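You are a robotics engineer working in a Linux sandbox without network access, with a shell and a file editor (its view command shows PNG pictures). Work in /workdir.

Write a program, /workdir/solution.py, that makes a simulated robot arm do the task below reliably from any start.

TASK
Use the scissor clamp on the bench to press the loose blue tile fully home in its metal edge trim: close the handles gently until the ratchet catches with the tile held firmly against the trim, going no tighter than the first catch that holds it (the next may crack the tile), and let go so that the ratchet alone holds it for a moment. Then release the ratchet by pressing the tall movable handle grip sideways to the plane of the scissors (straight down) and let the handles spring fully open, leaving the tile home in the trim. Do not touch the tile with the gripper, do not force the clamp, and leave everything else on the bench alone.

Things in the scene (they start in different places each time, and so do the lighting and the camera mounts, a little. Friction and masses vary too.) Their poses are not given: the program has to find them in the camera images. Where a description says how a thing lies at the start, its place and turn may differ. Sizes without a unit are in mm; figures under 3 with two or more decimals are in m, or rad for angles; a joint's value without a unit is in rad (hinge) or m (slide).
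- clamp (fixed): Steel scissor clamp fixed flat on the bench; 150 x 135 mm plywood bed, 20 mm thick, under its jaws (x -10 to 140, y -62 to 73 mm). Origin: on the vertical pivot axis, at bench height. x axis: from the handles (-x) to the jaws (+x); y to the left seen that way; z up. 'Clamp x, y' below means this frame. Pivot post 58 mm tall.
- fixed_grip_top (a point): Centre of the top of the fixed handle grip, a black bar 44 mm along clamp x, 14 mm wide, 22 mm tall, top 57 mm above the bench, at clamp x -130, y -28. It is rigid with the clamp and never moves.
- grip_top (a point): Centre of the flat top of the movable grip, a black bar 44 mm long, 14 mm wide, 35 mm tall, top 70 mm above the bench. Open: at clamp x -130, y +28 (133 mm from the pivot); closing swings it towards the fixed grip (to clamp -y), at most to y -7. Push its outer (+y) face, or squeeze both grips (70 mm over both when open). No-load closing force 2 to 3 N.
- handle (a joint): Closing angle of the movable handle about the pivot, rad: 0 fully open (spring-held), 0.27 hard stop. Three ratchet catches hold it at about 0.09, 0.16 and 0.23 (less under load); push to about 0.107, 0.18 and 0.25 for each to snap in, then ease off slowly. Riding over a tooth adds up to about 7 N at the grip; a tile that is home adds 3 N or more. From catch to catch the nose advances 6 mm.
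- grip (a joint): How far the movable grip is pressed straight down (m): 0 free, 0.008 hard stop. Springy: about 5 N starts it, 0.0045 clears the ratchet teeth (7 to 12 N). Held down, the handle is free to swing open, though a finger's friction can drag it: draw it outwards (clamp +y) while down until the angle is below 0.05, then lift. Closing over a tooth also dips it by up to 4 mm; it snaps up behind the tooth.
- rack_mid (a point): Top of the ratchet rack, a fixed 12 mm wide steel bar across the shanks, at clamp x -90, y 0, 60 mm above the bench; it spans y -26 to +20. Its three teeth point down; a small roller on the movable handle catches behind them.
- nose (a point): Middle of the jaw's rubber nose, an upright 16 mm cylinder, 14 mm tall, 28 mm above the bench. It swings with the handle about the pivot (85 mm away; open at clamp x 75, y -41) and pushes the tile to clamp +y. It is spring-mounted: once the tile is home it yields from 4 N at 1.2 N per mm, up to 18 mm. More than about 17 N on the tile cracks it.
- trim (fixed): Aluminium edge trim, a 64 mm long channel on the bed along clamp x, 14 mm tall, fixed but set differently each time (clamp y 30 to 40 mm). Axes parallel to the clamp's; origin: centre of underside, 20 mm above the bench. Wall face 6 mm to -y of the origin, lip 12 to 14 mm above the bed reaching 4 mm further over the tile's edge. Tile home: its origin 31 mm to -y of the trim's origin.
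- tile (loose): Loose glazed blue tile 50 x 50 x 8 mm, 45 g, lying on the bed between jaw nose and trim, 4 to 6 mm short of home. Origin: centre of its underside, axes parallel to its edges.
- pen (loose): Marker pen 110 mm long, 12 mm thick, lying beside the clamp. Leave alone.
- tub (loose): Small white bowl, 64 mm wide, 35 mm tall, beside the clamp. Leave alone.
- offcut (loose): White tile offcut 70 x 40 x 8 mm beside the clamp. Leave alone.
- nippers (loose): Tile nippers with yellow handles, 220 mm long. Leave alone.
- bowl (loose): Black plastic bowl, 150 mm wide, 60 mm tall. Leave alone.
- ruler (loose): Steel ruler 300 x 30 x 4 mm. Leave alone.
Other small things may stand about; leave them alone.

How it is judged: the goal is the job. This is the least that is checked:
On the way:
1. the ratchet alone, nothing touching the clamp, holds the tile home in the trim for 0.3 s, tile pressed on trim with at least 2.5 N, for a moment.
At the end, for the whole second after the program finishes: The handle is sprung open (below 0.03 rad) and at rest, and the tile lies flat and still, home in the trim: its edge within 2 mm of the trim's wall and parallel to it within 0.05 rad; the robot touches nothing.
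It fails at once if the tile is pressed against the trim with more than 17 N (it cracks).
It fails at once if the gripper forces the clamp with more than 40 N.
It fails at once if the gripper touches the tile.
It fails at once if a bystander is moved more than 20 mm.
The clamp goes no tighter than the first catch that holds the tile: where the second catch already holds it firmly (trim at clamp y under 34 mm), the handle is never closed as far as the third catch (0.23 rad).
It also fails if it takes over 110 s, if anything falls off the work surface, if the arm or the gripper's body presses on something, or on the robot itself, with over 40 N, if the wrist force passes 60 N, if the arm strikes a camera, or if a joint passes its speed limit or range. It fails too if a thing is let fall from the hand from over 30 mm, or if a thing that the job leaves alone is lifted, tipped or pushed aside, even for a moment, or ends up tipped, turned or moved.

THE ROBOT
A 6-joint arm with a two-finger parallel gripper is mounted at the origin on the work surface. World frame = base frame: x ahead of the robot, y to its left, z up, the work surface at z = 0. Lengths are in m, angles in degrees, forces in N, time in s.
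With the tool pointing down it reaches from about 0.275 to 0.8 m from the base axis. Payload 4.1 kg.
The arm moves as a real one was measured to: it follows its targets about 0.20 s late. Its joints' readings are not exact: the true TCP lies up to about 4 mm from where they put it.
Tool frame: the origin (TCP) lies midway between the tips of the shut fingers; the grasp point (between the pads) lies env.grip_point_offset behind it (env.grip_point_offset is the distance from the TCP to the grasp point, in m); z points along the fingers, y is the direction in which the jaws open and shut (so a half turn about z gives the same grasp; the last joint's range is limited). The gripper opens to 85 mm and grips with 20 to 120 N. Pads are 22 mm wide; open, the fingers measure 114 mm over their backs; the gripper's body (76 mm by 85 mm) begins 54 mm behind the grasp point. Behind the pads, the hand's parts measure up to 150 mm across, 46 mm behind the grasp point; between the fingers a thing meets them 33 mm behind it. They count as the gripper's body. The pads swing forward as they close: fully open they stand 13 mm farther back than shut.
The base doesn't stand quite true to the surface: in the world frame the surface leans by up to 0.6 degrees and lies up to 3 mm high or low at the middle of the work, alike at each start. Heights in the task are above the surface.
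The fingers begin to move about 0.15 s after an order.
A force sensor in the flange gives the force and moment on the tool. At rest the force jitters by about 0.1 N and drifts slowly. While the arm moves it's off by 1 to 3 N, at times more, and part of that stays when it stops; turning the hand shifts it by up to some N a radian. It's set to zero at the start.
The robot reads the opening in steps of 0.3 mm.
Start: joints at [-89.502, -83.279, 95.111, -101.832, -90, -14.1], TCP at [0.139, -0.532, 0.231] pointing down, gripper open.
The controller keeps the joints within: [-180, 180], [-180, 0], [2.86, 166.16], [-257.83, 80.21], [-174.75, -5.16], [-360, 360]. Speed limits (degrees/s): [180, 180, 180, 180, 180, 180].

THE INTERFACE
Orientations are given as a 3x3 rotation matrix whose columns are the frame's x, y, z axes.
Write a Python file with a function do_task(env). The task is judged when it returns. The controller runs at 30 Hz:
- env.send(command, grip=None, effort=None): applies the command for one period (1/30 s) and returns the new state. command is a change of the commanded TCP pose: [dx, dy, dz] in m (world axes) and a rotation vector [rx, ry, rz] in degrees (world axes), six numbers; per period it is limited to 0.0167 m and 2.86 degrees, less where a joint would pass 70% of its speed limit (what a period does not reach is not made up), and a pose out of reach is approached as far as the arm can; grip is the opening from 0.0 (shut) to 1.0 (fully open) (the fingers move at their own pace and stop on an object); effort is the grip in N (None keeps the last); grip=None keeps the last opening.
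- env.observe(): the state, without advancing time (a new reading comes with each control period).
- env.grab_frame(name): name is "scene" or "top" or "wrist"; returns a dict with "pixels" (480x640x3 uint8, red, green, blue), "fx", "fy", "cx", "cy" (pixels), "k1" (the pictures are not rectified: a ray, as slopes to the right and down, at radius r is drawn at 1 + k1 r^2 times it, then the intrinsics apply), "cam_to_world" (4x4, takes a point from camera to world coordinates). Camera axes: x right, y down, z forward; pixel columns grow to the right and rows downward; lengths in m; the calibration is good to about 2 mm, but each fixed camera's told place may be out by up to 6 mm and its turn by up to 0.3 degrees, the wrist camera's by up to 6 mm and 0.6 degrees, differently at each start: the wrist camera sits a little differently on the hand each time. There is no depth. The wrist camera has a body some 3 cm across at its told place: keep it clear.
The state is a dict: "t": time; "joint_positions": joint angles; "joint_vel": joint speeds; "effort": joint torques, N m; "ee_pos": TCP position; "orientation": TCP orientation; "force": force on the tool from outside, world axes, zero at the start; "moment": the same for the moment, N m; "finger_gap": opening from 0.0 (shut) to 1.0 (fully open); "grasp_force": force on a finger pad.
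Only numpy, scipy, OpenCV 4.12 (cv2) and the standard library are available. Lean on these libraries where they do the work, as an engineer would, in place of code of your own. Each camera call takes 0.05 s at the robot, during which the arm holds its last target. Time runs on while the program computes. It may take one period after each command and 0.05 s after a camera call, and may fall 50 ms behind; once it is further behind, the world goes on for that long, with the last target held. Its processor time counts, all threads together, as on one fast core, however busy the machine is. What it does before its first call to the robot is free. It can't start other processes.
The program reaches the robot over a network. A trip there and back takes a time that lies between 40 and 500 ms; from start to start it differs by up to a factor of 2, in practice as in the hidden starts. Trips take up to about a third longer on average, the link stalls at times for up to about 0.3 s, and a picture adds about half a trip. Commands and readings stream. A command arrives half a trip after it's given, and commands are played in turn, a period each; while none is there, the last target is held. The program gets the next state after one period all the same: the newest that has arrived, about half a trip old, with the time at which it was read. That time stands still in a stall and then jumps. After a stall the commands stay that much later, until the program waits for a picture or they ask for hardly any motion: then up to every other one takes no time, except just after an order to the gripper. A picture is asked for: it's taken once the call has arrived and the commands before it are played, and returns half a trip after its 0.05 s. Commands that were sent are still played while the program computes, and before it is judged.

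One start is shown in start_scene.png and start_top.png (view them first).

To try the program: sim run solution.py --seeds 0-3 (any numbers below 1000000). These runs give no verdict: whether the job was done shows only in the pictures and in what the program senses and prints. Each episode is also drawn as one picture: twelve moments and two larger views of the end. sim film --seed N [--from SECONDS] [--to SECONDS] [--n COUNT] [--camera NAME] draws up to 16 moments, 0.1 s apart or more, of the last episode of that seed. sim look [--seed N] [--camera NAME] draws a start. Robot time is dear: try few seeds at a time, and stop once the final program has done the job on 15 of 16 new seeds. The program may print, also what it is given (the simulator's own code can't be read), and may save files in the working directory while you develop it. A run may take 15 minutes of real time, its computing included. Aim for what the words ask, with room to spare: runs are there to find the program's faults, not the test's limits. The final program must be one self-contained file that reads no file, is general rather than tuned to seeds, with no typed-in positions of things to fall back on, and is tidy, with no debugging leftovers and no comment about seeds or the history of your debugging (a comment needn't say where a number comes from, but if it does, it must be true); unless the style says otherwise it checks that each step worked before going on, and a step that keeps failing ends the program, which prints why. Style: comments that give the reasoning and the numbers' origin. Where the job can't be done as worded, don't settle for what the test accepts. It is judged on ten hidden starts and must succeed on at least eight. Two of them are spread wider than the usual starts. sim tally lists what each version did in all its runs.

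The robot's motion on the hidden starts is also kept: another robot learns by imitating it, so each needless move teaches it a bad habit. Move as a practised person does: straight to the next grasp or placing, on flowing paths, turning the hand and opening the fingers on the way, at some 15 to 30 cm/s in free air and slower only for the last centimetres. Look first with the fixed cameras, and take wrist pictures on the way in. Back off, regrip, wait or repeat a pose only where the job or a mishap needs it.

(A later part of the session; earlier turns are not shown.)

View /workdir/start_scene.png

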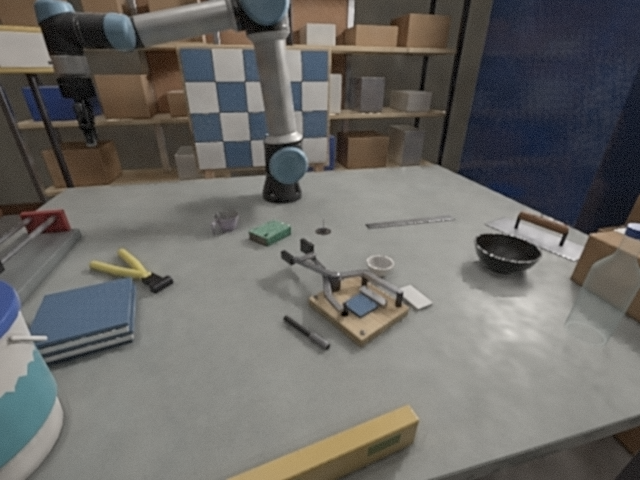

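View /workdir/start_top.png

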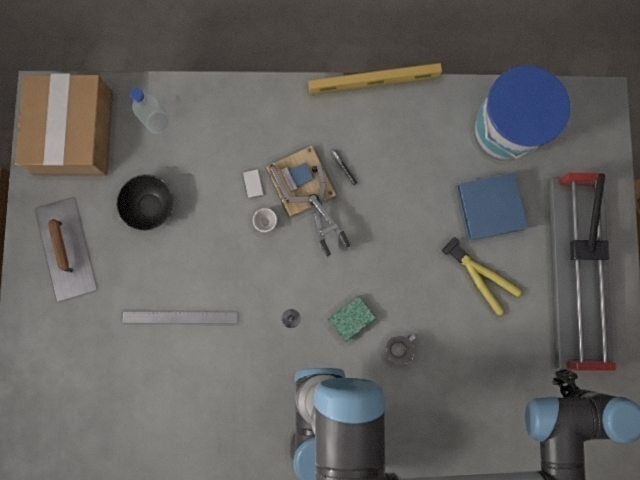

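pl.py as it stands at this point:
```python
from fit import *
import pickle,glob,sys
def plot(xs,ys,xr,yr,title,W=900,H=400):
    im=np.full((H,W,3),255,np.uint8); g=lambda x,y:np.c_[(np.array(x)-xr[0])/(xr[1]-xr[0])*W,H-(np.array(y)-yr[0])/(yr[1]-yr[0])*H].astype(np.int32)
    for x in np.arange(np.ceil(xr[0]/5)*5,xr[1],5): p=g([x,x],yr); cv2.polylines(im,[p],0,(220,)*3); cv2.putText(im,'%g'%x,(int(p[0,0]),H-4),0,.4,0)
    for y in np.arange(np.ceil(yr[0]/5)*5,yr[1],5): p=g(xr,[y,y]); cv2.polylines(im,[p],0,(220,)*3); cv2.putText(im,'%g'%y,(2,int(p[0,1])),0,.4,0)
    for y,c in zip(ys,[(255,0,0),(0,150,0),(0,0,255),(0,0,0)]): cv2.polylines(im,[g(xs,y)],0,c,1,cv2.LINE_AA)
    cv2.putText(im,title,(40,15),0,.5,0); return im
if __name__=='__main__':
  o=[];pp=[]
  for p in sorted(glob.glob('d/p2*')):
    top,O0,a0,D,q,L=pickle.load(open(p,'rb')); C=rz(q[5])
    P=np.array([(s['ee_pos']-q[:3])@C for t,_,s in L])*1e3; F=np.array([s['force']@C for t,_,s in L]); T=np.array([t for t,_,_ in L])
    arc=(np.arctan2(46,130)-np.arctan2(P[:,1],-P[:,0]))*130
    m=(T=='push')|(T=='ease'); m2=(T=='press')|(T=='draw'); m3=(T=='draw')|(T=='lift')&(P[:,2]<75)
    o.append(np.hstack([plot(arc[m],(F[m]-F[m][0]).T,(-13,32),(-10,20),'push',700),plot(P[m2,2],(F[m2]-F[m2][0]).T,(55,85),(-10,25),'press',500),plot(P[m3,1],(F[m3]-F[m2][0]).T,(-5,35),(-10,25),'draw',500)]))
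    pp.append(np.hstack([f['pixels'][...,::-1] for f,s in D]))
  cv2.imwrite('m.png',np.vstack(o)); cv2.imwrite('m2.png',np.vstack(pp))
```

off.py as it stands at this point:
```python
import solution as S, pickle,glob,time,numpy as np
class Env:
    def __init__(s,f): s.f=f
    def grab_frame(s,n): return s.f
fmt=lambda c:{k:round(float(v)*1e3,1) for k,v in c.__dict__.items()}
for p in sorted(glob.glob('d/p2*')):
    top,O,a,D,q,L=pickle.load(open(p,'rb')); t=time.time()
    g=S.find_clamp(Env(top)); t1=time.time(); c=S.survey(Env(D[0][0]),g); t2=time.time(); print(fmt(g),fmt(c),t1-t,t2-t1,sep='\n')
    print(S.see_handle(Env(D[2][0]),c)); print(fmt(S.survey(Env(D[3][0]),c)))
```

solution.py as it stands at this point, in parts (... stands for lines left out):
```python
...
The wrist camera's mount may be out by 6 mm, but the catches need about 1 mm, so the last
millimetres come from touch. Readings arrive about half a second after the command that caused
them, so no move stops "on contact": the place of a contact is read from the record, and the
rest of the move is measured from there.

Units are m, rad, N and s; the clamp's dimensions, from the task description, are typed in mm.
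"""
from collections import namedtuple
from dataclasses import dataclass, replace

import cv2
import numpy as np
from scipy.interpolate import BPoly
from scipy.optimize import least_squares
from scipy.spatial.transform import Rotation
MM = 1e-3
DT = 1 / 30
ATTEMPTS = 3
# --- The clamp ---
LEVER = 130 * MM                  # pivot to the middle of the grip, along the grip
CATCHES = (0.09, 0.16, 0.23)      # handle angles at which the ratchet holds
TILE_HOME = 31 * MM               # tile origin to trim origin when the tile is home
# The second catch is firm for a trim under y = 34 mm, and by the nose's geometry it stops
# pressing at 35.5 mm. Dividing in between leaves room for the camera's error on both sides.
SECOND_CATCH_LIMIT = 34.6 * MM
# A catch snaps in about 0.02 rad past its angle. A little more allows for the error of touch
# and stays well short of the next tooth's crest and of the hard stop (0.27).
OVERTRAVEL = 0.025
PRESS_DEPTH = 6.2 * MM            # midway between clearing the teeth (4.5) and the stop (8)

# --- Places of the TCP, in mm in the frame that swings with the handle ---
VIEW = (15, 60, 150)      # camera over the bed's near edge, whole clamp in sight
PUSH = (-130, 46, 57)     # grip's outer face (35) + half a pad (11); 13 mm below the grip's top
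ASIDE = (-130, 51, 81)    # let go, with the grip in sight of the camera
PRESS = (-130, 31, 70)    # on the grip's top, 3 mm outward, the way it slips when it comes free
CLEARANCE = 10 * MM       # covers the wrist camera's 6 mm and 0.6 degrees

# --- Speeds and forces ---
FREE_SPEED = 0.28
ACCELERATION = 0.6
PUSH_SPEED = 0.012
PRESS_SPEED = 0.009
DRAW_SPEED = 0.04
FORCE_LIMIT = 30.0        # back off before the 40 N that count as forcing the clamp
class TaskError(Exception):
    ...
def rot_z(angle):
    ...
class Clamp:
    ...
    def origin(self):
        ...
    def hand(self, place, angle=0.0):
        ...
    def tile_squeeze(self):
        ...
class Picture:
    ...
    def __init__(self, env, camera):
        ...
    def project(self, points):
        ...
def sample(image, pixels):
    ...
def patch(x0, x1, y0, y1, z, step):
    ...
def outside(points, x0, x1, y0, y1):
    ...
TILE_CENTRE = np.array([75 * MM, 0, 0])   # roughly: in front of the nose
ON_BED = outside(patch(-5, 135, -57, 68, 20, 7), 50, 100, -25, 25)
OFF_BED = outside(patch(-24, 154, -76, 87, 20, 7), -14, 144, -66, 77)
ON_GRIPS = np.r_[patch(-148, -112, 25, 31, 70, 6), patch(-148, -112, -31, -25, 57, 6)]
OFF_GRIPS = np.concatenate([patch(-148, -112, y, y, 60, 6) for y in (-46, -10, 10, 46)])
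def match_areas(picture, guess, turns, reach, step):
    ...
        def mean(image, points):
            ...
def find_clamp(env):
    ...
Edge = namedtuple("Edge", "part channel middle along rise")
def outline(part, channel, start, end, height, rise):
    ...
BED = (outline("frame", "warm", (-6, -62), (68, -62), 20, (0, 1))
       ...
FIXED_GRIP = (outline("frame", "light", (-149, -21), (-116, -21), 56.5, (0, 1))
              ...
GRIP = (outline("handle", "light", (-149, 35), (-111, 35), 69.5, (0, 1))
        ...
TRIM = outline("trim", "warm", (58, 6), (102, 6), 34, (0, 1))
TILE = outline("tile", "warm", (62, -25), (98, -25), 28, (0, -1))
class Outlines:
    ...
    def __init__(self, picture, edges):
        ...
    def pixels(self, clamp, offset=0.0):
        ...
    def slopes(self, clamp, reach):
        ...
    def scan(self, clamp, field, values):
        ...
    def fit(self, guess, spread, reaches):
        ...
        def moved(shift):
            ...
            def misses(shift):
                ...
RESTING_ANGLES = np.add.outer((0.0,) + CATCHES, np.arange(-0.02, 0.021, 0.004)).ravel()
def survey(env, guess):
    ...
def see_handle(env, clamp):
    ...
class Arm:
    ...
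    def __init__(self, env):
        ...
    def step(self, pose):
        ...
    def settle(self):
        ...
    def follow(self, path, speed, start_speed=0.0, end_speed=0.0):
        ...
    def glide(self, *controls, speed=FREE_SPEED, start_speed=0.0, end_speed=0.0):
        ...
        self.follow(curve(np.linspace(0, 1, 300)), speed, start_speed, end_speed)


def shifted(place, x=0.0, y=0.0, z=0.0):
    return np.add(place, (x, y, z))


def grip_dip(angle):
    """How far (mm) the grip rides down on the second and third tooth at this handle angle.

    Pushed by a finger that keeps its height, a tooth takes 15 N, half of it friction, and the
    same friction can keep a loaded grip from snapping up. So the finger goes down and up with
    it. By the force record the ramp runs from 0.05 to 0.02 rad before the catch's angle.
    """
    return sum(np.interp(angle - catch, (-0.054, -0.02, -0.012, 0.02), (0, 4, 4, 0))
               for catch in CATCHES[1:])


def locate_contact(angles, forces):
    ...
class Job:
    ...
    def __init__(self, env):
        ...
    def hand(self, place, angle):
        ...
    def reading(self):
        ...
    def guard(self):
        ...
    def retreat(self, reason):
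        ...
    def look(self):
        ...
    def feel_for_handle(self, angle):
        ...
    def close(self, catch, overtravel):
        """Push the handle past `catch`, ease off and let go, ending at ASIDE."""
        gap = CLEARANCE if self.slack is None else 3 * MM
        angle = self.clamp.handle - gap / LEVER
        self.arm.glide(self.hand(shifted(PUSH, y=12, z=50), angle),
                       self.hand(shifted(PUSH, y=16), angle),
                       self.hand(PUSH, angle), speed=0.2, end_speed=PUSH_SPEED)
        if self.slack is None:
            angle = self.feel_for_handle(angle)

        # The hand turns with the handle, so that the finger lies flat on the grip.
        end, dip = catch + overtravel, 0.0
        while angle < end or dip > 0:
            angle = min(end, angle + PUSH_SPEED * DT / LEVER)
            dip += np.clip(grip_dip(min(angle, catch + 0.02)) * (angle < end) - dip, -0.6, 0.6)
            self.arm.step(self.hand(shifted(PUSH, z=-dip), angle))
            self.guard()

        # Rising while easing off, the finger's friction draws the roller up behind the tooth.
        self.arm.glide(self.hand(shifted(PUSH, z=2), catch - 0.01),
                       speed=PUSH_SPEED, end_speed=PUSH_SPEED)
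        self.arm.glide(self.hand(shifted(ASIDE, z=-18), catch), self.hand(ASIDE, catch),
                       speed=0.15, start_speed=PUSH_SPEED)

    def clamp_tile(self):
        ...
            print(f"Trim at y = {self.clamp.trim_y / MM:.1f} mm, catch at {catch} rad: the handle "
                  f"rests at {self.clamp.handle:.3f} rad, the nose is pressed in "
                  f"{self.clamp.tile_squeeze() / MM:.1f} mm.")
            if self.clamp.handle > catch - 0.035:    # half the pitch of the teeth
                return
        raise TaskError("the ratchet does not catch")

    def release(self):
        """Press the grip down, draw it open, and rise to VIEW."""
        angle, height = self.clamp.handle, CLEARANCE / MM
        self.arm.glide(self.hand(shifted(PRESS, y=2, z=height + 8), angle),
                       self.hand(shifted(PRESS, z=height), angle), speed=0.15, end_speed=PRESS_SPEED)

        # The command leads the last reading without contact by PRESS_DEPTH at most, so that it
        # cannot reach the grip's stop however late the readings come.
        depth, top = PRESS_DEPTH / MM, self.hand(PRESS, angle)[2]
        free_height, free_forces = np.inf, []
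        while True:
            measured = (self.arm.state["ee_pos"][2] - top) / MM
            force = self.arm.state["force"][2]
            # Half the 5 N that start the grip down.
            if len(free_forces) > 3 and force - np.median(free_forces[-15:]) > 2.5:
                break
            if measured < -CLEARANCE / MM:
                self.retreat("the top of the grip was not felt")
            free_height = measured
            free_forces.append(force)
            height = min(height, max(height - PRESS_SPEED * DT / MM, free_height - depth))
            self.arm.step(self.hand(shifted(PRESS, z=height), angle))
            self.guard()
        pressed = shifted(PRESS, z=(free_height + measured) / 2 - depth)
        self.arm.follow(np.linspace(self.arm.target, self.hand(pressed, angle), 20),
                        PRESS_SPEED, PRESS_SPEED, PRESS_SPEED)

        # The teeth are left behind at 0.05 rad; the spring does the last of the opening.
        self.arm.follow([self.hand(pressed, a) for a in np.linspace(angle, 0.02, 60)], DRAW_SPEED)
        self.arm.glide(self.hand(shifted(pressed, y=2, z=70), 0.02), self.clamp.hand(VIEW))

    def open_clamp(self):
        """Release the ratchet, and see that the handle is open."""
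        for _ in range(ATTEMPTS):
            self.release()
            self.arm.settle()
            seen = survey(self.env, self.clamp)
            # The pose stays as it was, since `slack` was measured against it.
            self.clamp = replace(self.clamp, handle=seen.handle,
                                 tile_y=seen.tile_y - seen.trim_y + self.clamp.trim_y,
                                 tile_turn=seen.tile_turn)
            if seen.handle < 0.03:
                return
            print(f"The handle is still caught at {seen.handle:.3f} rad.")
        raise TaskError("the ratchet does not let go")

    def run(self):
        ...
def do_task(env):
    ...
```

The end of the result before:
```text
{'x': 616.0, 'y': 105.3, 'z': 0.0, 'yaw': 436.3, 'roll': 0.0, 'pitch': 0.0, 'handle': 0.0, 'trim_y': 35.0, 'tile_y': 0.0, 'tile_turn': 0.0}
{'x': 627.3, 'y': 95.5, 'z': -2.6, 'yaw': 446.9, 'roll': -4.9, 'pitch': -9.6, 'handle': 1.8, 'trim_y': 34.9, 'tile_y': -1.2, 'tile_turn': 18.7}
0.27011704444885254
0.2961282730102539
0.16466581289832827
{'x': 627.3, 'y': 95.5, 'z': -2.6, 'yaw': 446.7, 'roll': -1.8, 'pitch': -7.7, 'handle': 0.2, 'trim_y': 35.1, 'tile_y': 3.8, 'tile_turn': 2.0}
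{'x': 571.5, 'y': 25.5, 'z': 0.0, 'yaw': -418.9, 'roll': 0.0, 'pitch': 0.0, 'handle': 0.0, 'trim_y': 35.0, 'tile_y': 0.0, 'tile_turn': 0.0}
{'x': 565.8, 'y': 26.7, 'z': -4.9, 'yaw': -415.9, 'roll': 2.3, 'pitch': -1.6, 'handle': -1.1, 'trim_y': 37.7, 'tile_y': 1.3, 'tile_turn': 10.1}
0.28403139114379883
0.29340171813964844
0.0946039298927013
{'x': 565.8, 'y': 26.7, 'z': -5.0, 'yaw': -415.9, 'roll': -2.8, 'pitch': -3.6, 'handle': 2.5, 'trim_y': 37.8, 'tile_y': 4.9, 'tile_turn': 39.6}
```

```bash
cd /workdir; cat solution.py tail.py > dev.py; sim run dev.py --seeds 1-3
cat > pl2.py <<'E'
import solution as S, numpy as np, pickle, glob, sys, cv2
from pl import plot
o=[]
for p in sorted(glob.glob('d/r_*'))[-int(sys.argv[1]):]:
    L,F,c,sl=pickle.load(open(p,'rb')); c=S.Clamp(**c); C=S.rot_z(c.yaw); sl=sl or 0
    P=np.array([(s['ee_pos']-c.origin)@C for _,s in L])*1e3; t=np.array([s['t'] for _,s in L])
    ang=np.arctan2(46,130)-np.arctan2(P[:,1],-P[:,0]); Fo=np.array([s['force']@S.rot_z(c.yaw+a) for (_,s),a in zip(L,ang)])
    i=np.arange(len(L)); k=[f[1] for f in F]; k+=[len(L)]*3
    m=(i>k[1])&(i<k[2])&(P[:,2]<66); m2=(i>k[2])&(P[:,2]<90)&(i<k[3])
    o.append(np.hstack([plot((ang[m]-sl)*100,np.c_[Fo[m],P[m,2]-57].T,(-10,28),(-10,22),p+' ty %.1f'%(c.trim_y*1e3),900,330),plot((t[m2]-t[m2][0])*5,np.c_[Fo[m2],P[m2,2]-70].T,(0,25),(-10,22),'press',500,330),
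       plot(t,[np.linalg.norm(np.gradient(P,axis=0),axis=1)*3],(0,22),(0,40),'speed',500,330)]))
cv2.imwrite('m.png',np.vstack(o))
E
python3 pl2.py 3
```

View /workdir/m.png

```text
seed 1: stopped at 14.68 s: the force at the wrist passed 60 N (14.68 s, 0.07 s of it while the program computed)
  peaks (forces smoothed over 0.04 s; joint_speed as a share of its limit): {'wrist_N': 61.18, 'joint_speed': 0.22}
  printed:
    Trim at y = 35.1 mm, catch at 0.23 rad: the handle rests at 0.234 rad, the nose is pressed in 6.4 mm.
    d/r_1799226309242.pkl slack mm 0.9
seed 2: ran (17.67 s, 0.06 s of it while the program computed)
  peaks (forces smoothed over 0.04 s; joint_speed as a share of its limit): {'wrist_N': 25.6, 'joint_speed': 0.28}
  printed:
    Trim at y = 37.5 mm, catch at 0.23 rad: the handle rests at 0.234 rad, the nose is pressed in 4.1 mm.
    Handle open (0.001 rad); the tile is -0.1 mm from the wall, turned by 0.011 rad.
    d/r_1799226314706.pkl slack mm 3.45
seed 3: stopped at 15.27 s: the force at the wrist passed 60 N (15.27 s, 0.3 s of it while the program computed)
  peaks (forces smoothed over 0.04 s; joint_speed as a share of its limit): {'wrist_N': 61.68, 'joint_speed': 0.22}
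  printed:
    Trim at y = 35.0 mm, catch at 0.23 rad: the handle rests at 0.234 rad, the nose is pressed in 6.5 mm.
    d/r_1799226310992.pkl slack mm -1.23
seed 1 drawn, picture: /workdir/pics/film_9_1.png
seed 2 drawn, picture: /workdir/pics/film_9_2.png
seed 3 drawn, picture: /workdir/pics/film_9_3.png
3 run
```

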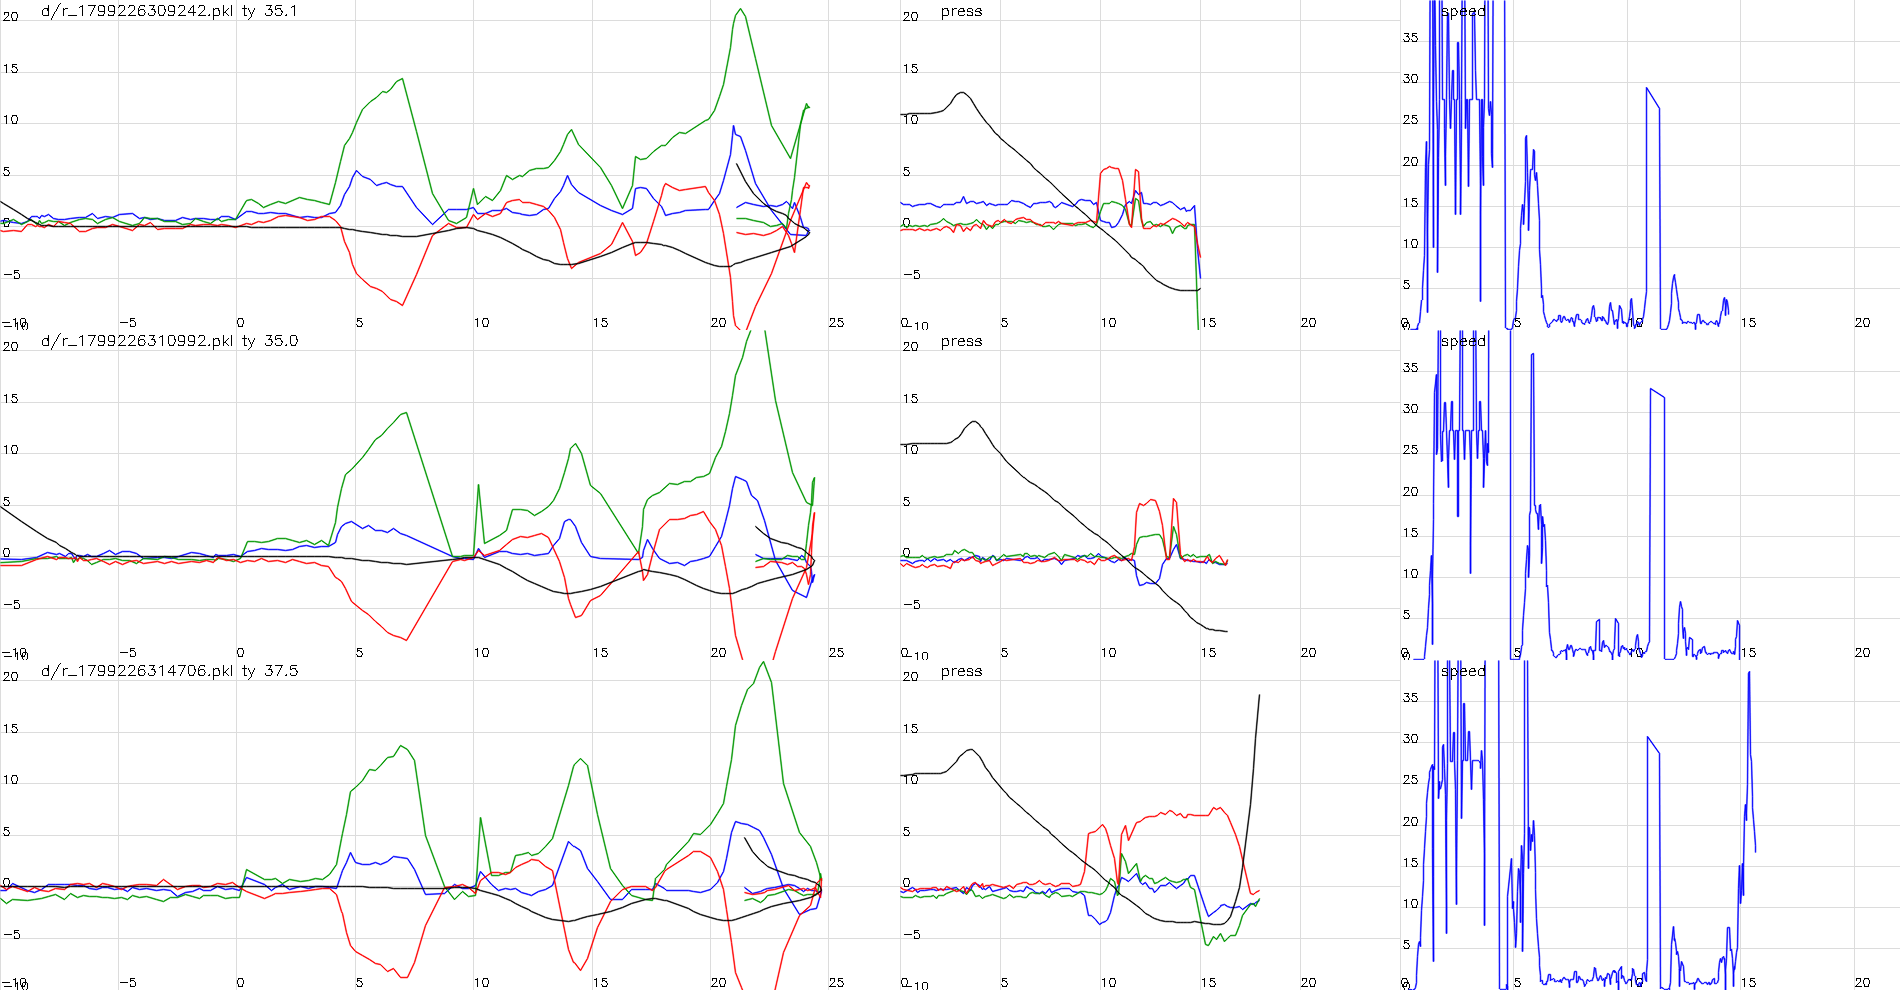

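```bash
cd /workdir; sim film --seed 1 --from 13.3 --to 14.6 --n 12 --camera wrist
```

```text
picture: /workdir/pics/part_0_1.png
```

View /workdir/pics/part_0_1.png

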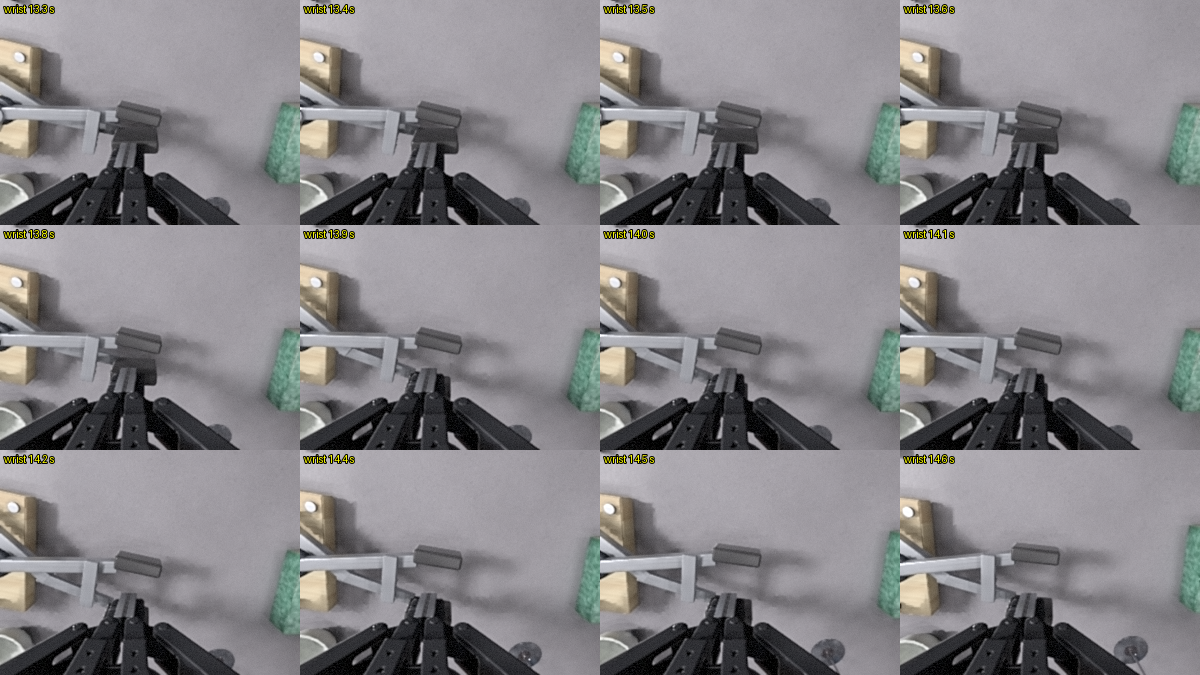

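```bash
cd /workdir; python3 - <<'E'
s=open('solution.py').read()
def rep(a,b):
    global s
    assert s.count(a)==1,a
    s=s.replace(a,b)
rep('''# A catch snaps in about 0.02 rad past its angle. A little more allows for the error of touch
# and stays well short of the next tooth's crest and of the hard stop (0.27).
OVERTRAVEL = 0.025''','''# A catch snaps in about 0.02 rad past its angle, and the arm, yielding and rounding the turn,
# falls 0.012 short of its command. That stays clear of the next crest and of the stop (0.27).
OVERTRAVEL = 0.035''')
rep('''PRESS = (-130, 31, 70)    # on the grip's top, 3 mm outward, the way it slips when it comes free''',
'''PRESS = (-120, 28, 70)    # on the grip's top, towards the pivot, where its swing is shorter''')
rep('''    it. By the force record the ramp runs from 0.05 to 0.02 rad before the catch's angle.
    """
    return sum(np.interp(angle - catch, (-0.054, -0.02, -0.012, 0.02), (0, 4, 4, 0))
               for catch in CATCHES[1:])''','''    it. By the force record a ramp starts 0.047 rad before its catch and ends just short of it.
    """
    return sum(np.interp(angle - catch, (-0.047, -0.004, 0.002, 0.032), (0, 5, 5, 0))
               for catch in teeth)''')
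rep('def grip_dip(angle):','def grip_dip(angle, teeth):')
rep('rides down on the second and third tooth at this handle angle','rides down at this handle angle on the teeth of these catches')
rep('''        end, dip = catch + overtravel, 0.0
        while angle < end or dip > 0:
            angle = min(end, angle + PUSH_SPEED * DT / LEVER)
            dip += np.clip(grip_dip(min(angle, catch + 0.02)) * (angle < end) - dip, -0.6, 0.6)
''','''        teeth = [c for c in CATCHES[1:] if self.clamp.handle + 0.035 < c <= catch]
        end, dip = catch + overtravel, 0.0
        while angle < end:
            angle = min(end, angle + PUSH_SPEED * DT / LEVER)
            dip += np.clip(grip_dip(angle, teeth) - dip, -0.6, 0.6)    # no jumps: 18 mm/s at most
''')
a=s.index('    def release(self):'); b=s.index('    def open_clamp')
s=s[:a]+'''    def press(self, angle):
        """Feel for the grip's top at `angle` and press it down.

        Returns the pressed place, and whether the grip is still under the finger there.
        """
        height = CLEARANCE / MM
        self.arm.glide(self.hand(shifted(PRESS, z=height + 4), angle),
                       self.hand(shifted(PRESS, z=height), angle), speed=0.15, end_speed=PRESS_SPEED)

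        def reading():
            return ((self.arm.state["ee_pos"][2] - self.clamp.z) / MM - PRESS[2],
                    self.arm.state["force"][2])

        def sink(floor):
            nonlocal height
            height = min(height, max(height - PRESS_SPEED * DT / MM, floor))
            self.arm.step(self.hand(shifted(PRESS, z=height), angle))
            self.guard()
            return reading()

        # The command leads the last reading without contact by PRESS_DEPTH at most, so that it
        # cannot reach the grip's stop however late the readings come.
        depth = PRESS_DEPTH / MM
        measured, force = reading()
        free_height, free_force = measured, deque([force], maxlen=15)
        while force - np.median(free_force) < 2.5:    # half the 5 N that start the grip down
            if measured < -CLEARANCE / MM:
                self.retreat("the top of the grip was not felt")
            free_height = measured
            free_force.append(force)
            measured, force = sink(free_height - depth)

        floor = (free_height + measured) / 2 - depth
        for _ in range(60):
            measured, force = sink(floor)
            if measured < floor + 1:    # the arm yields about 0.5 mm to the grip's spring
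                break
        return shifted(PRESS, z=height), force - np.median(free_force) > 3.5

    def release(self):
        """Press the grip down, draw it open, and rise to VIEW."""
        # Under the tile's load the handle shoots outward as it comes free. Standing halfway along
        # its swing (28 mm at most), the 22 mm fingertip overlaps the 14 mm grip at both ends.
        angle = self.clamp.handle / 2
        pressed, held_down = self.press(angle)

        # Had the grip got out from under the finger, drawing outward would ram it against its stop.
        if held_down:
            # Far enough to leave the teeth (0.05 rad) even if the grip has not slipped at all.
            arc = angle - np.linspace(0, self.clamp.handle - 0.025, 60)
            self.arm.follow([self.hand(pressed, a) for a in arc], DRAW_SPEED)
            angle = arc[-1]
        self.arm.glide(self.hand(shifted(pressed, z=70), angle), self.clamp.hand(VIEW))

'''+s[b:]
rep('from collections import namedtuple','from collections import deque, namedtuple')
open('solution.py','w').write(s)
E
cat solution.py tail.py > dev.py; sim run dev.py --seeds 1,3,4,5 | grep -v drawn; python3 pl2.py 4
```

View /workdir/m.png

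```text
seed 1: ran (18.45 s, 0.25 s of it while the program computed)
  peaks (forces smoothed over 0.04 s; joint_speed as a share of its limit): {'wrist_N': 16.43, 'joint_speed': 0.24}
  printed:
    Trim at y = 35.1 mm, catch at 0.23 rad: the handle rests at 0.235 rad, the nose is pressed in 6.4 mm.
    Handle open (0.000 rad); the tile is 0.2 mm from the wall, turned by 0.001 rad.
    d/r_1799226436775.pkl slack mm 0.95
seed 3: ran (18.92 s, 0.08 s of it while the program computed)
  peaks (forces smoothed over 0.04 s; joint_speed as a share of its limit): {'wrist_N': 19.43, 'joint_speed': 0.25}
  printed:
    Trim at y = 35.0 mm, catch at 0.23 rad: the handle rests at 0.234 rad, the nose is pressed in 6.5 mm.
    Handle open (0.001 rad); the tile is 0.2 mm from the wall, turned by 0.003 rad.
    d/r_1799226438638.pkl slack mm -1.33
seed 4: ran (7.62 s, 0.3 s of it while the program computed)
  peaks (forces smoothed over 0.04 s; joint_speed as a share of its limit): {'wrist_N': 0.73, 'joint_speed': 0.29}
  printed:
    Stopped the wrist pictures do not match the clamp's outline
    d/r_1799226424512.pkl slack mm None
seed 5: ran (17.82 s, 0.28 s of it while the program computed)
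  peaks (forces smoothed over 0.04 s; joint_speed as a share of its limit): {'wrist_N': 27.66, 'joint_speed': 0.26}
  printed:
    Trim at y = 34.9 mm, catch at 0.23 rad: the handle rests at 0.235 rad, the nose is pressed in 6.7 mm.
    Handle open (-0.000 rad); the tile is 0.3 mm from the wall, turned by 0.013 rad.
    d/r_1799226437408.pkl slack mm -5.15
4 run
Traceback (most recent call last):
  File "/workdir/pl2.py", line 10, in <module>
    o.append(np.hstack([plot((ang[m]-sl)*100,np.c_[Fo[m],P[m,2]-57].T,(-10,28),(-10,22),p+' ty %.1f'%(c.trim_y*1e3),900,330),plot((t[m2]-t[m2][0])*5,np.c_[Fo[m2],P[m2,2]-70].T,(0,25),(-10,22),'press',500,330),
                                                                                                                                         ~~~~~^^^
IndexError: index 0 is out of bounds for axis 0 with size 0
```

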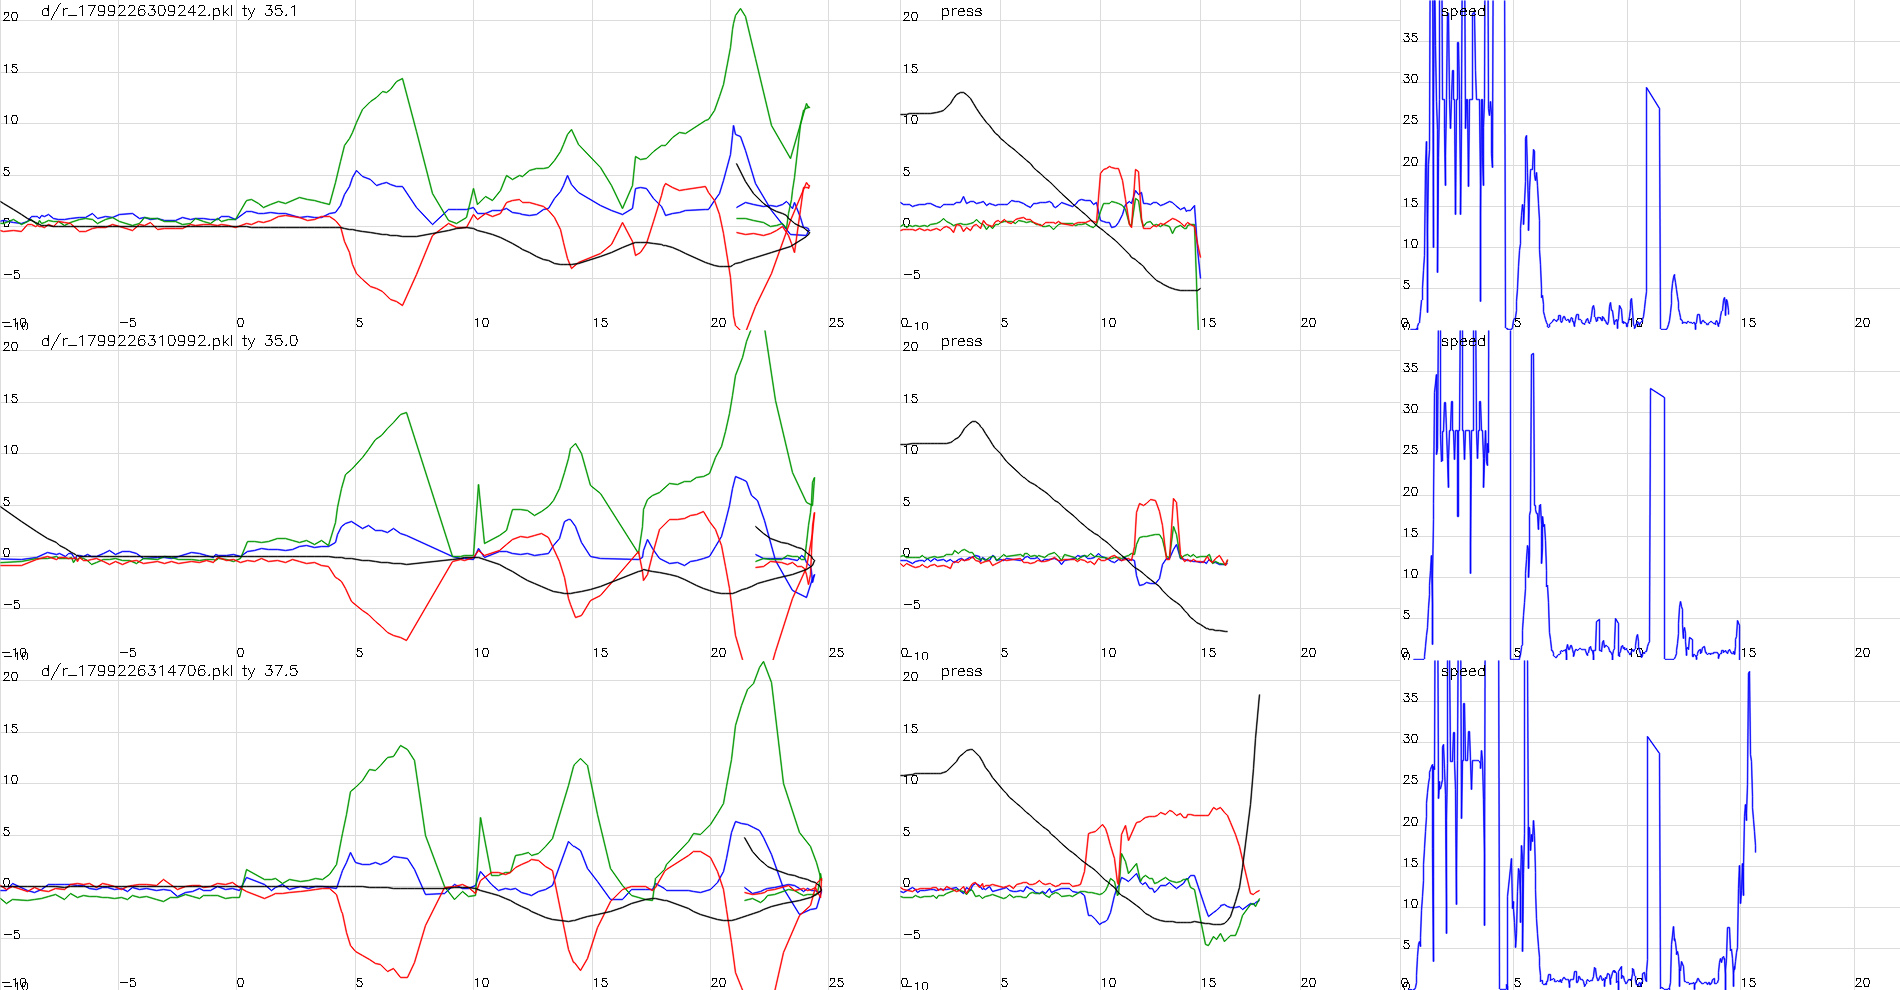

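```bash
cd /workdir; sed -i 's/; sl=sl or 0$/\n    if sl is None: continue/' pl2.py; python3 pl2.py 4
cat > dbg.py <<'E'
import solution as S, pickle,sys,numpy as np,cv2
from off import Env,fmt
L,F,c,sl=pickle.load(open(sys.argv[1],'rb')); n,_,f,g=F[int(sys.argv[2])]
fit=S.Outlines.fit; ims=[]
def spy(s,*a):
    r=fit(s,*a); print(fmt(r[0]),r[1]); im=cv2.resize(f['pixels'][...,::-1],None,fx=2.5,fy=2.5,interpolation=cv2.INTER_CUBIC)
    for u in s.pixels(r[0]): cv2.circle(im,tuple(np.round((u+.5)*2.5-.5).astype(int).tolist()),2,(0,0,255),-1)
    ims.append(im); return r
S.Outlines.fit=spy; S.ATTEMPTS=1
try: (S.see_handle if len(sys.argv)>3 else S.survey)(Env(f),S.Clamp(**g))
except Exception as e: print(e)
cv2.imwrite('m2.png',ims[-1][:900])
E
sed -i 's/^for p in/for p in [] if __name__!="__main__" else/' off.py; python3 dbg.py d/r_1799226424512.pkl 1
```

View /workdir/m.png

View /workdir/m2.png

```text
{'x': 580.8, 'y': 40.2, 'z': -6.9, 'yaw': -418.4, 'roll': -1.0, 'pitch': -1.3, 'handle': 0.0, 'trim_y': 35.0, 'tile_y': 0.0, 'tile_turn': 0.0} 0.39344262295081966
{'x': 580.8, 'y': 40.2, 'z': -7.3, 'yaw': -417.0, 'roll': 0.8, 'pitch': -7.5, 'handle': 0.0, 'trim_y': 35.0, 'tile_y': 0.0, 'tile_turn': 0.0} 0.4142857142857143
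{'x': 580.9, 'y': 40.2, 'z': -7.6, 'yaw': -417.7, 'roll': 5.3, 'pitch': -5.6, 'handle': 5.0, 'trim_y': 34.0, 'tile_y': -0.6, 'tile_turn': 17.6} 0.42857142857142855
the wrist pictures do not match the clamp's outline
```

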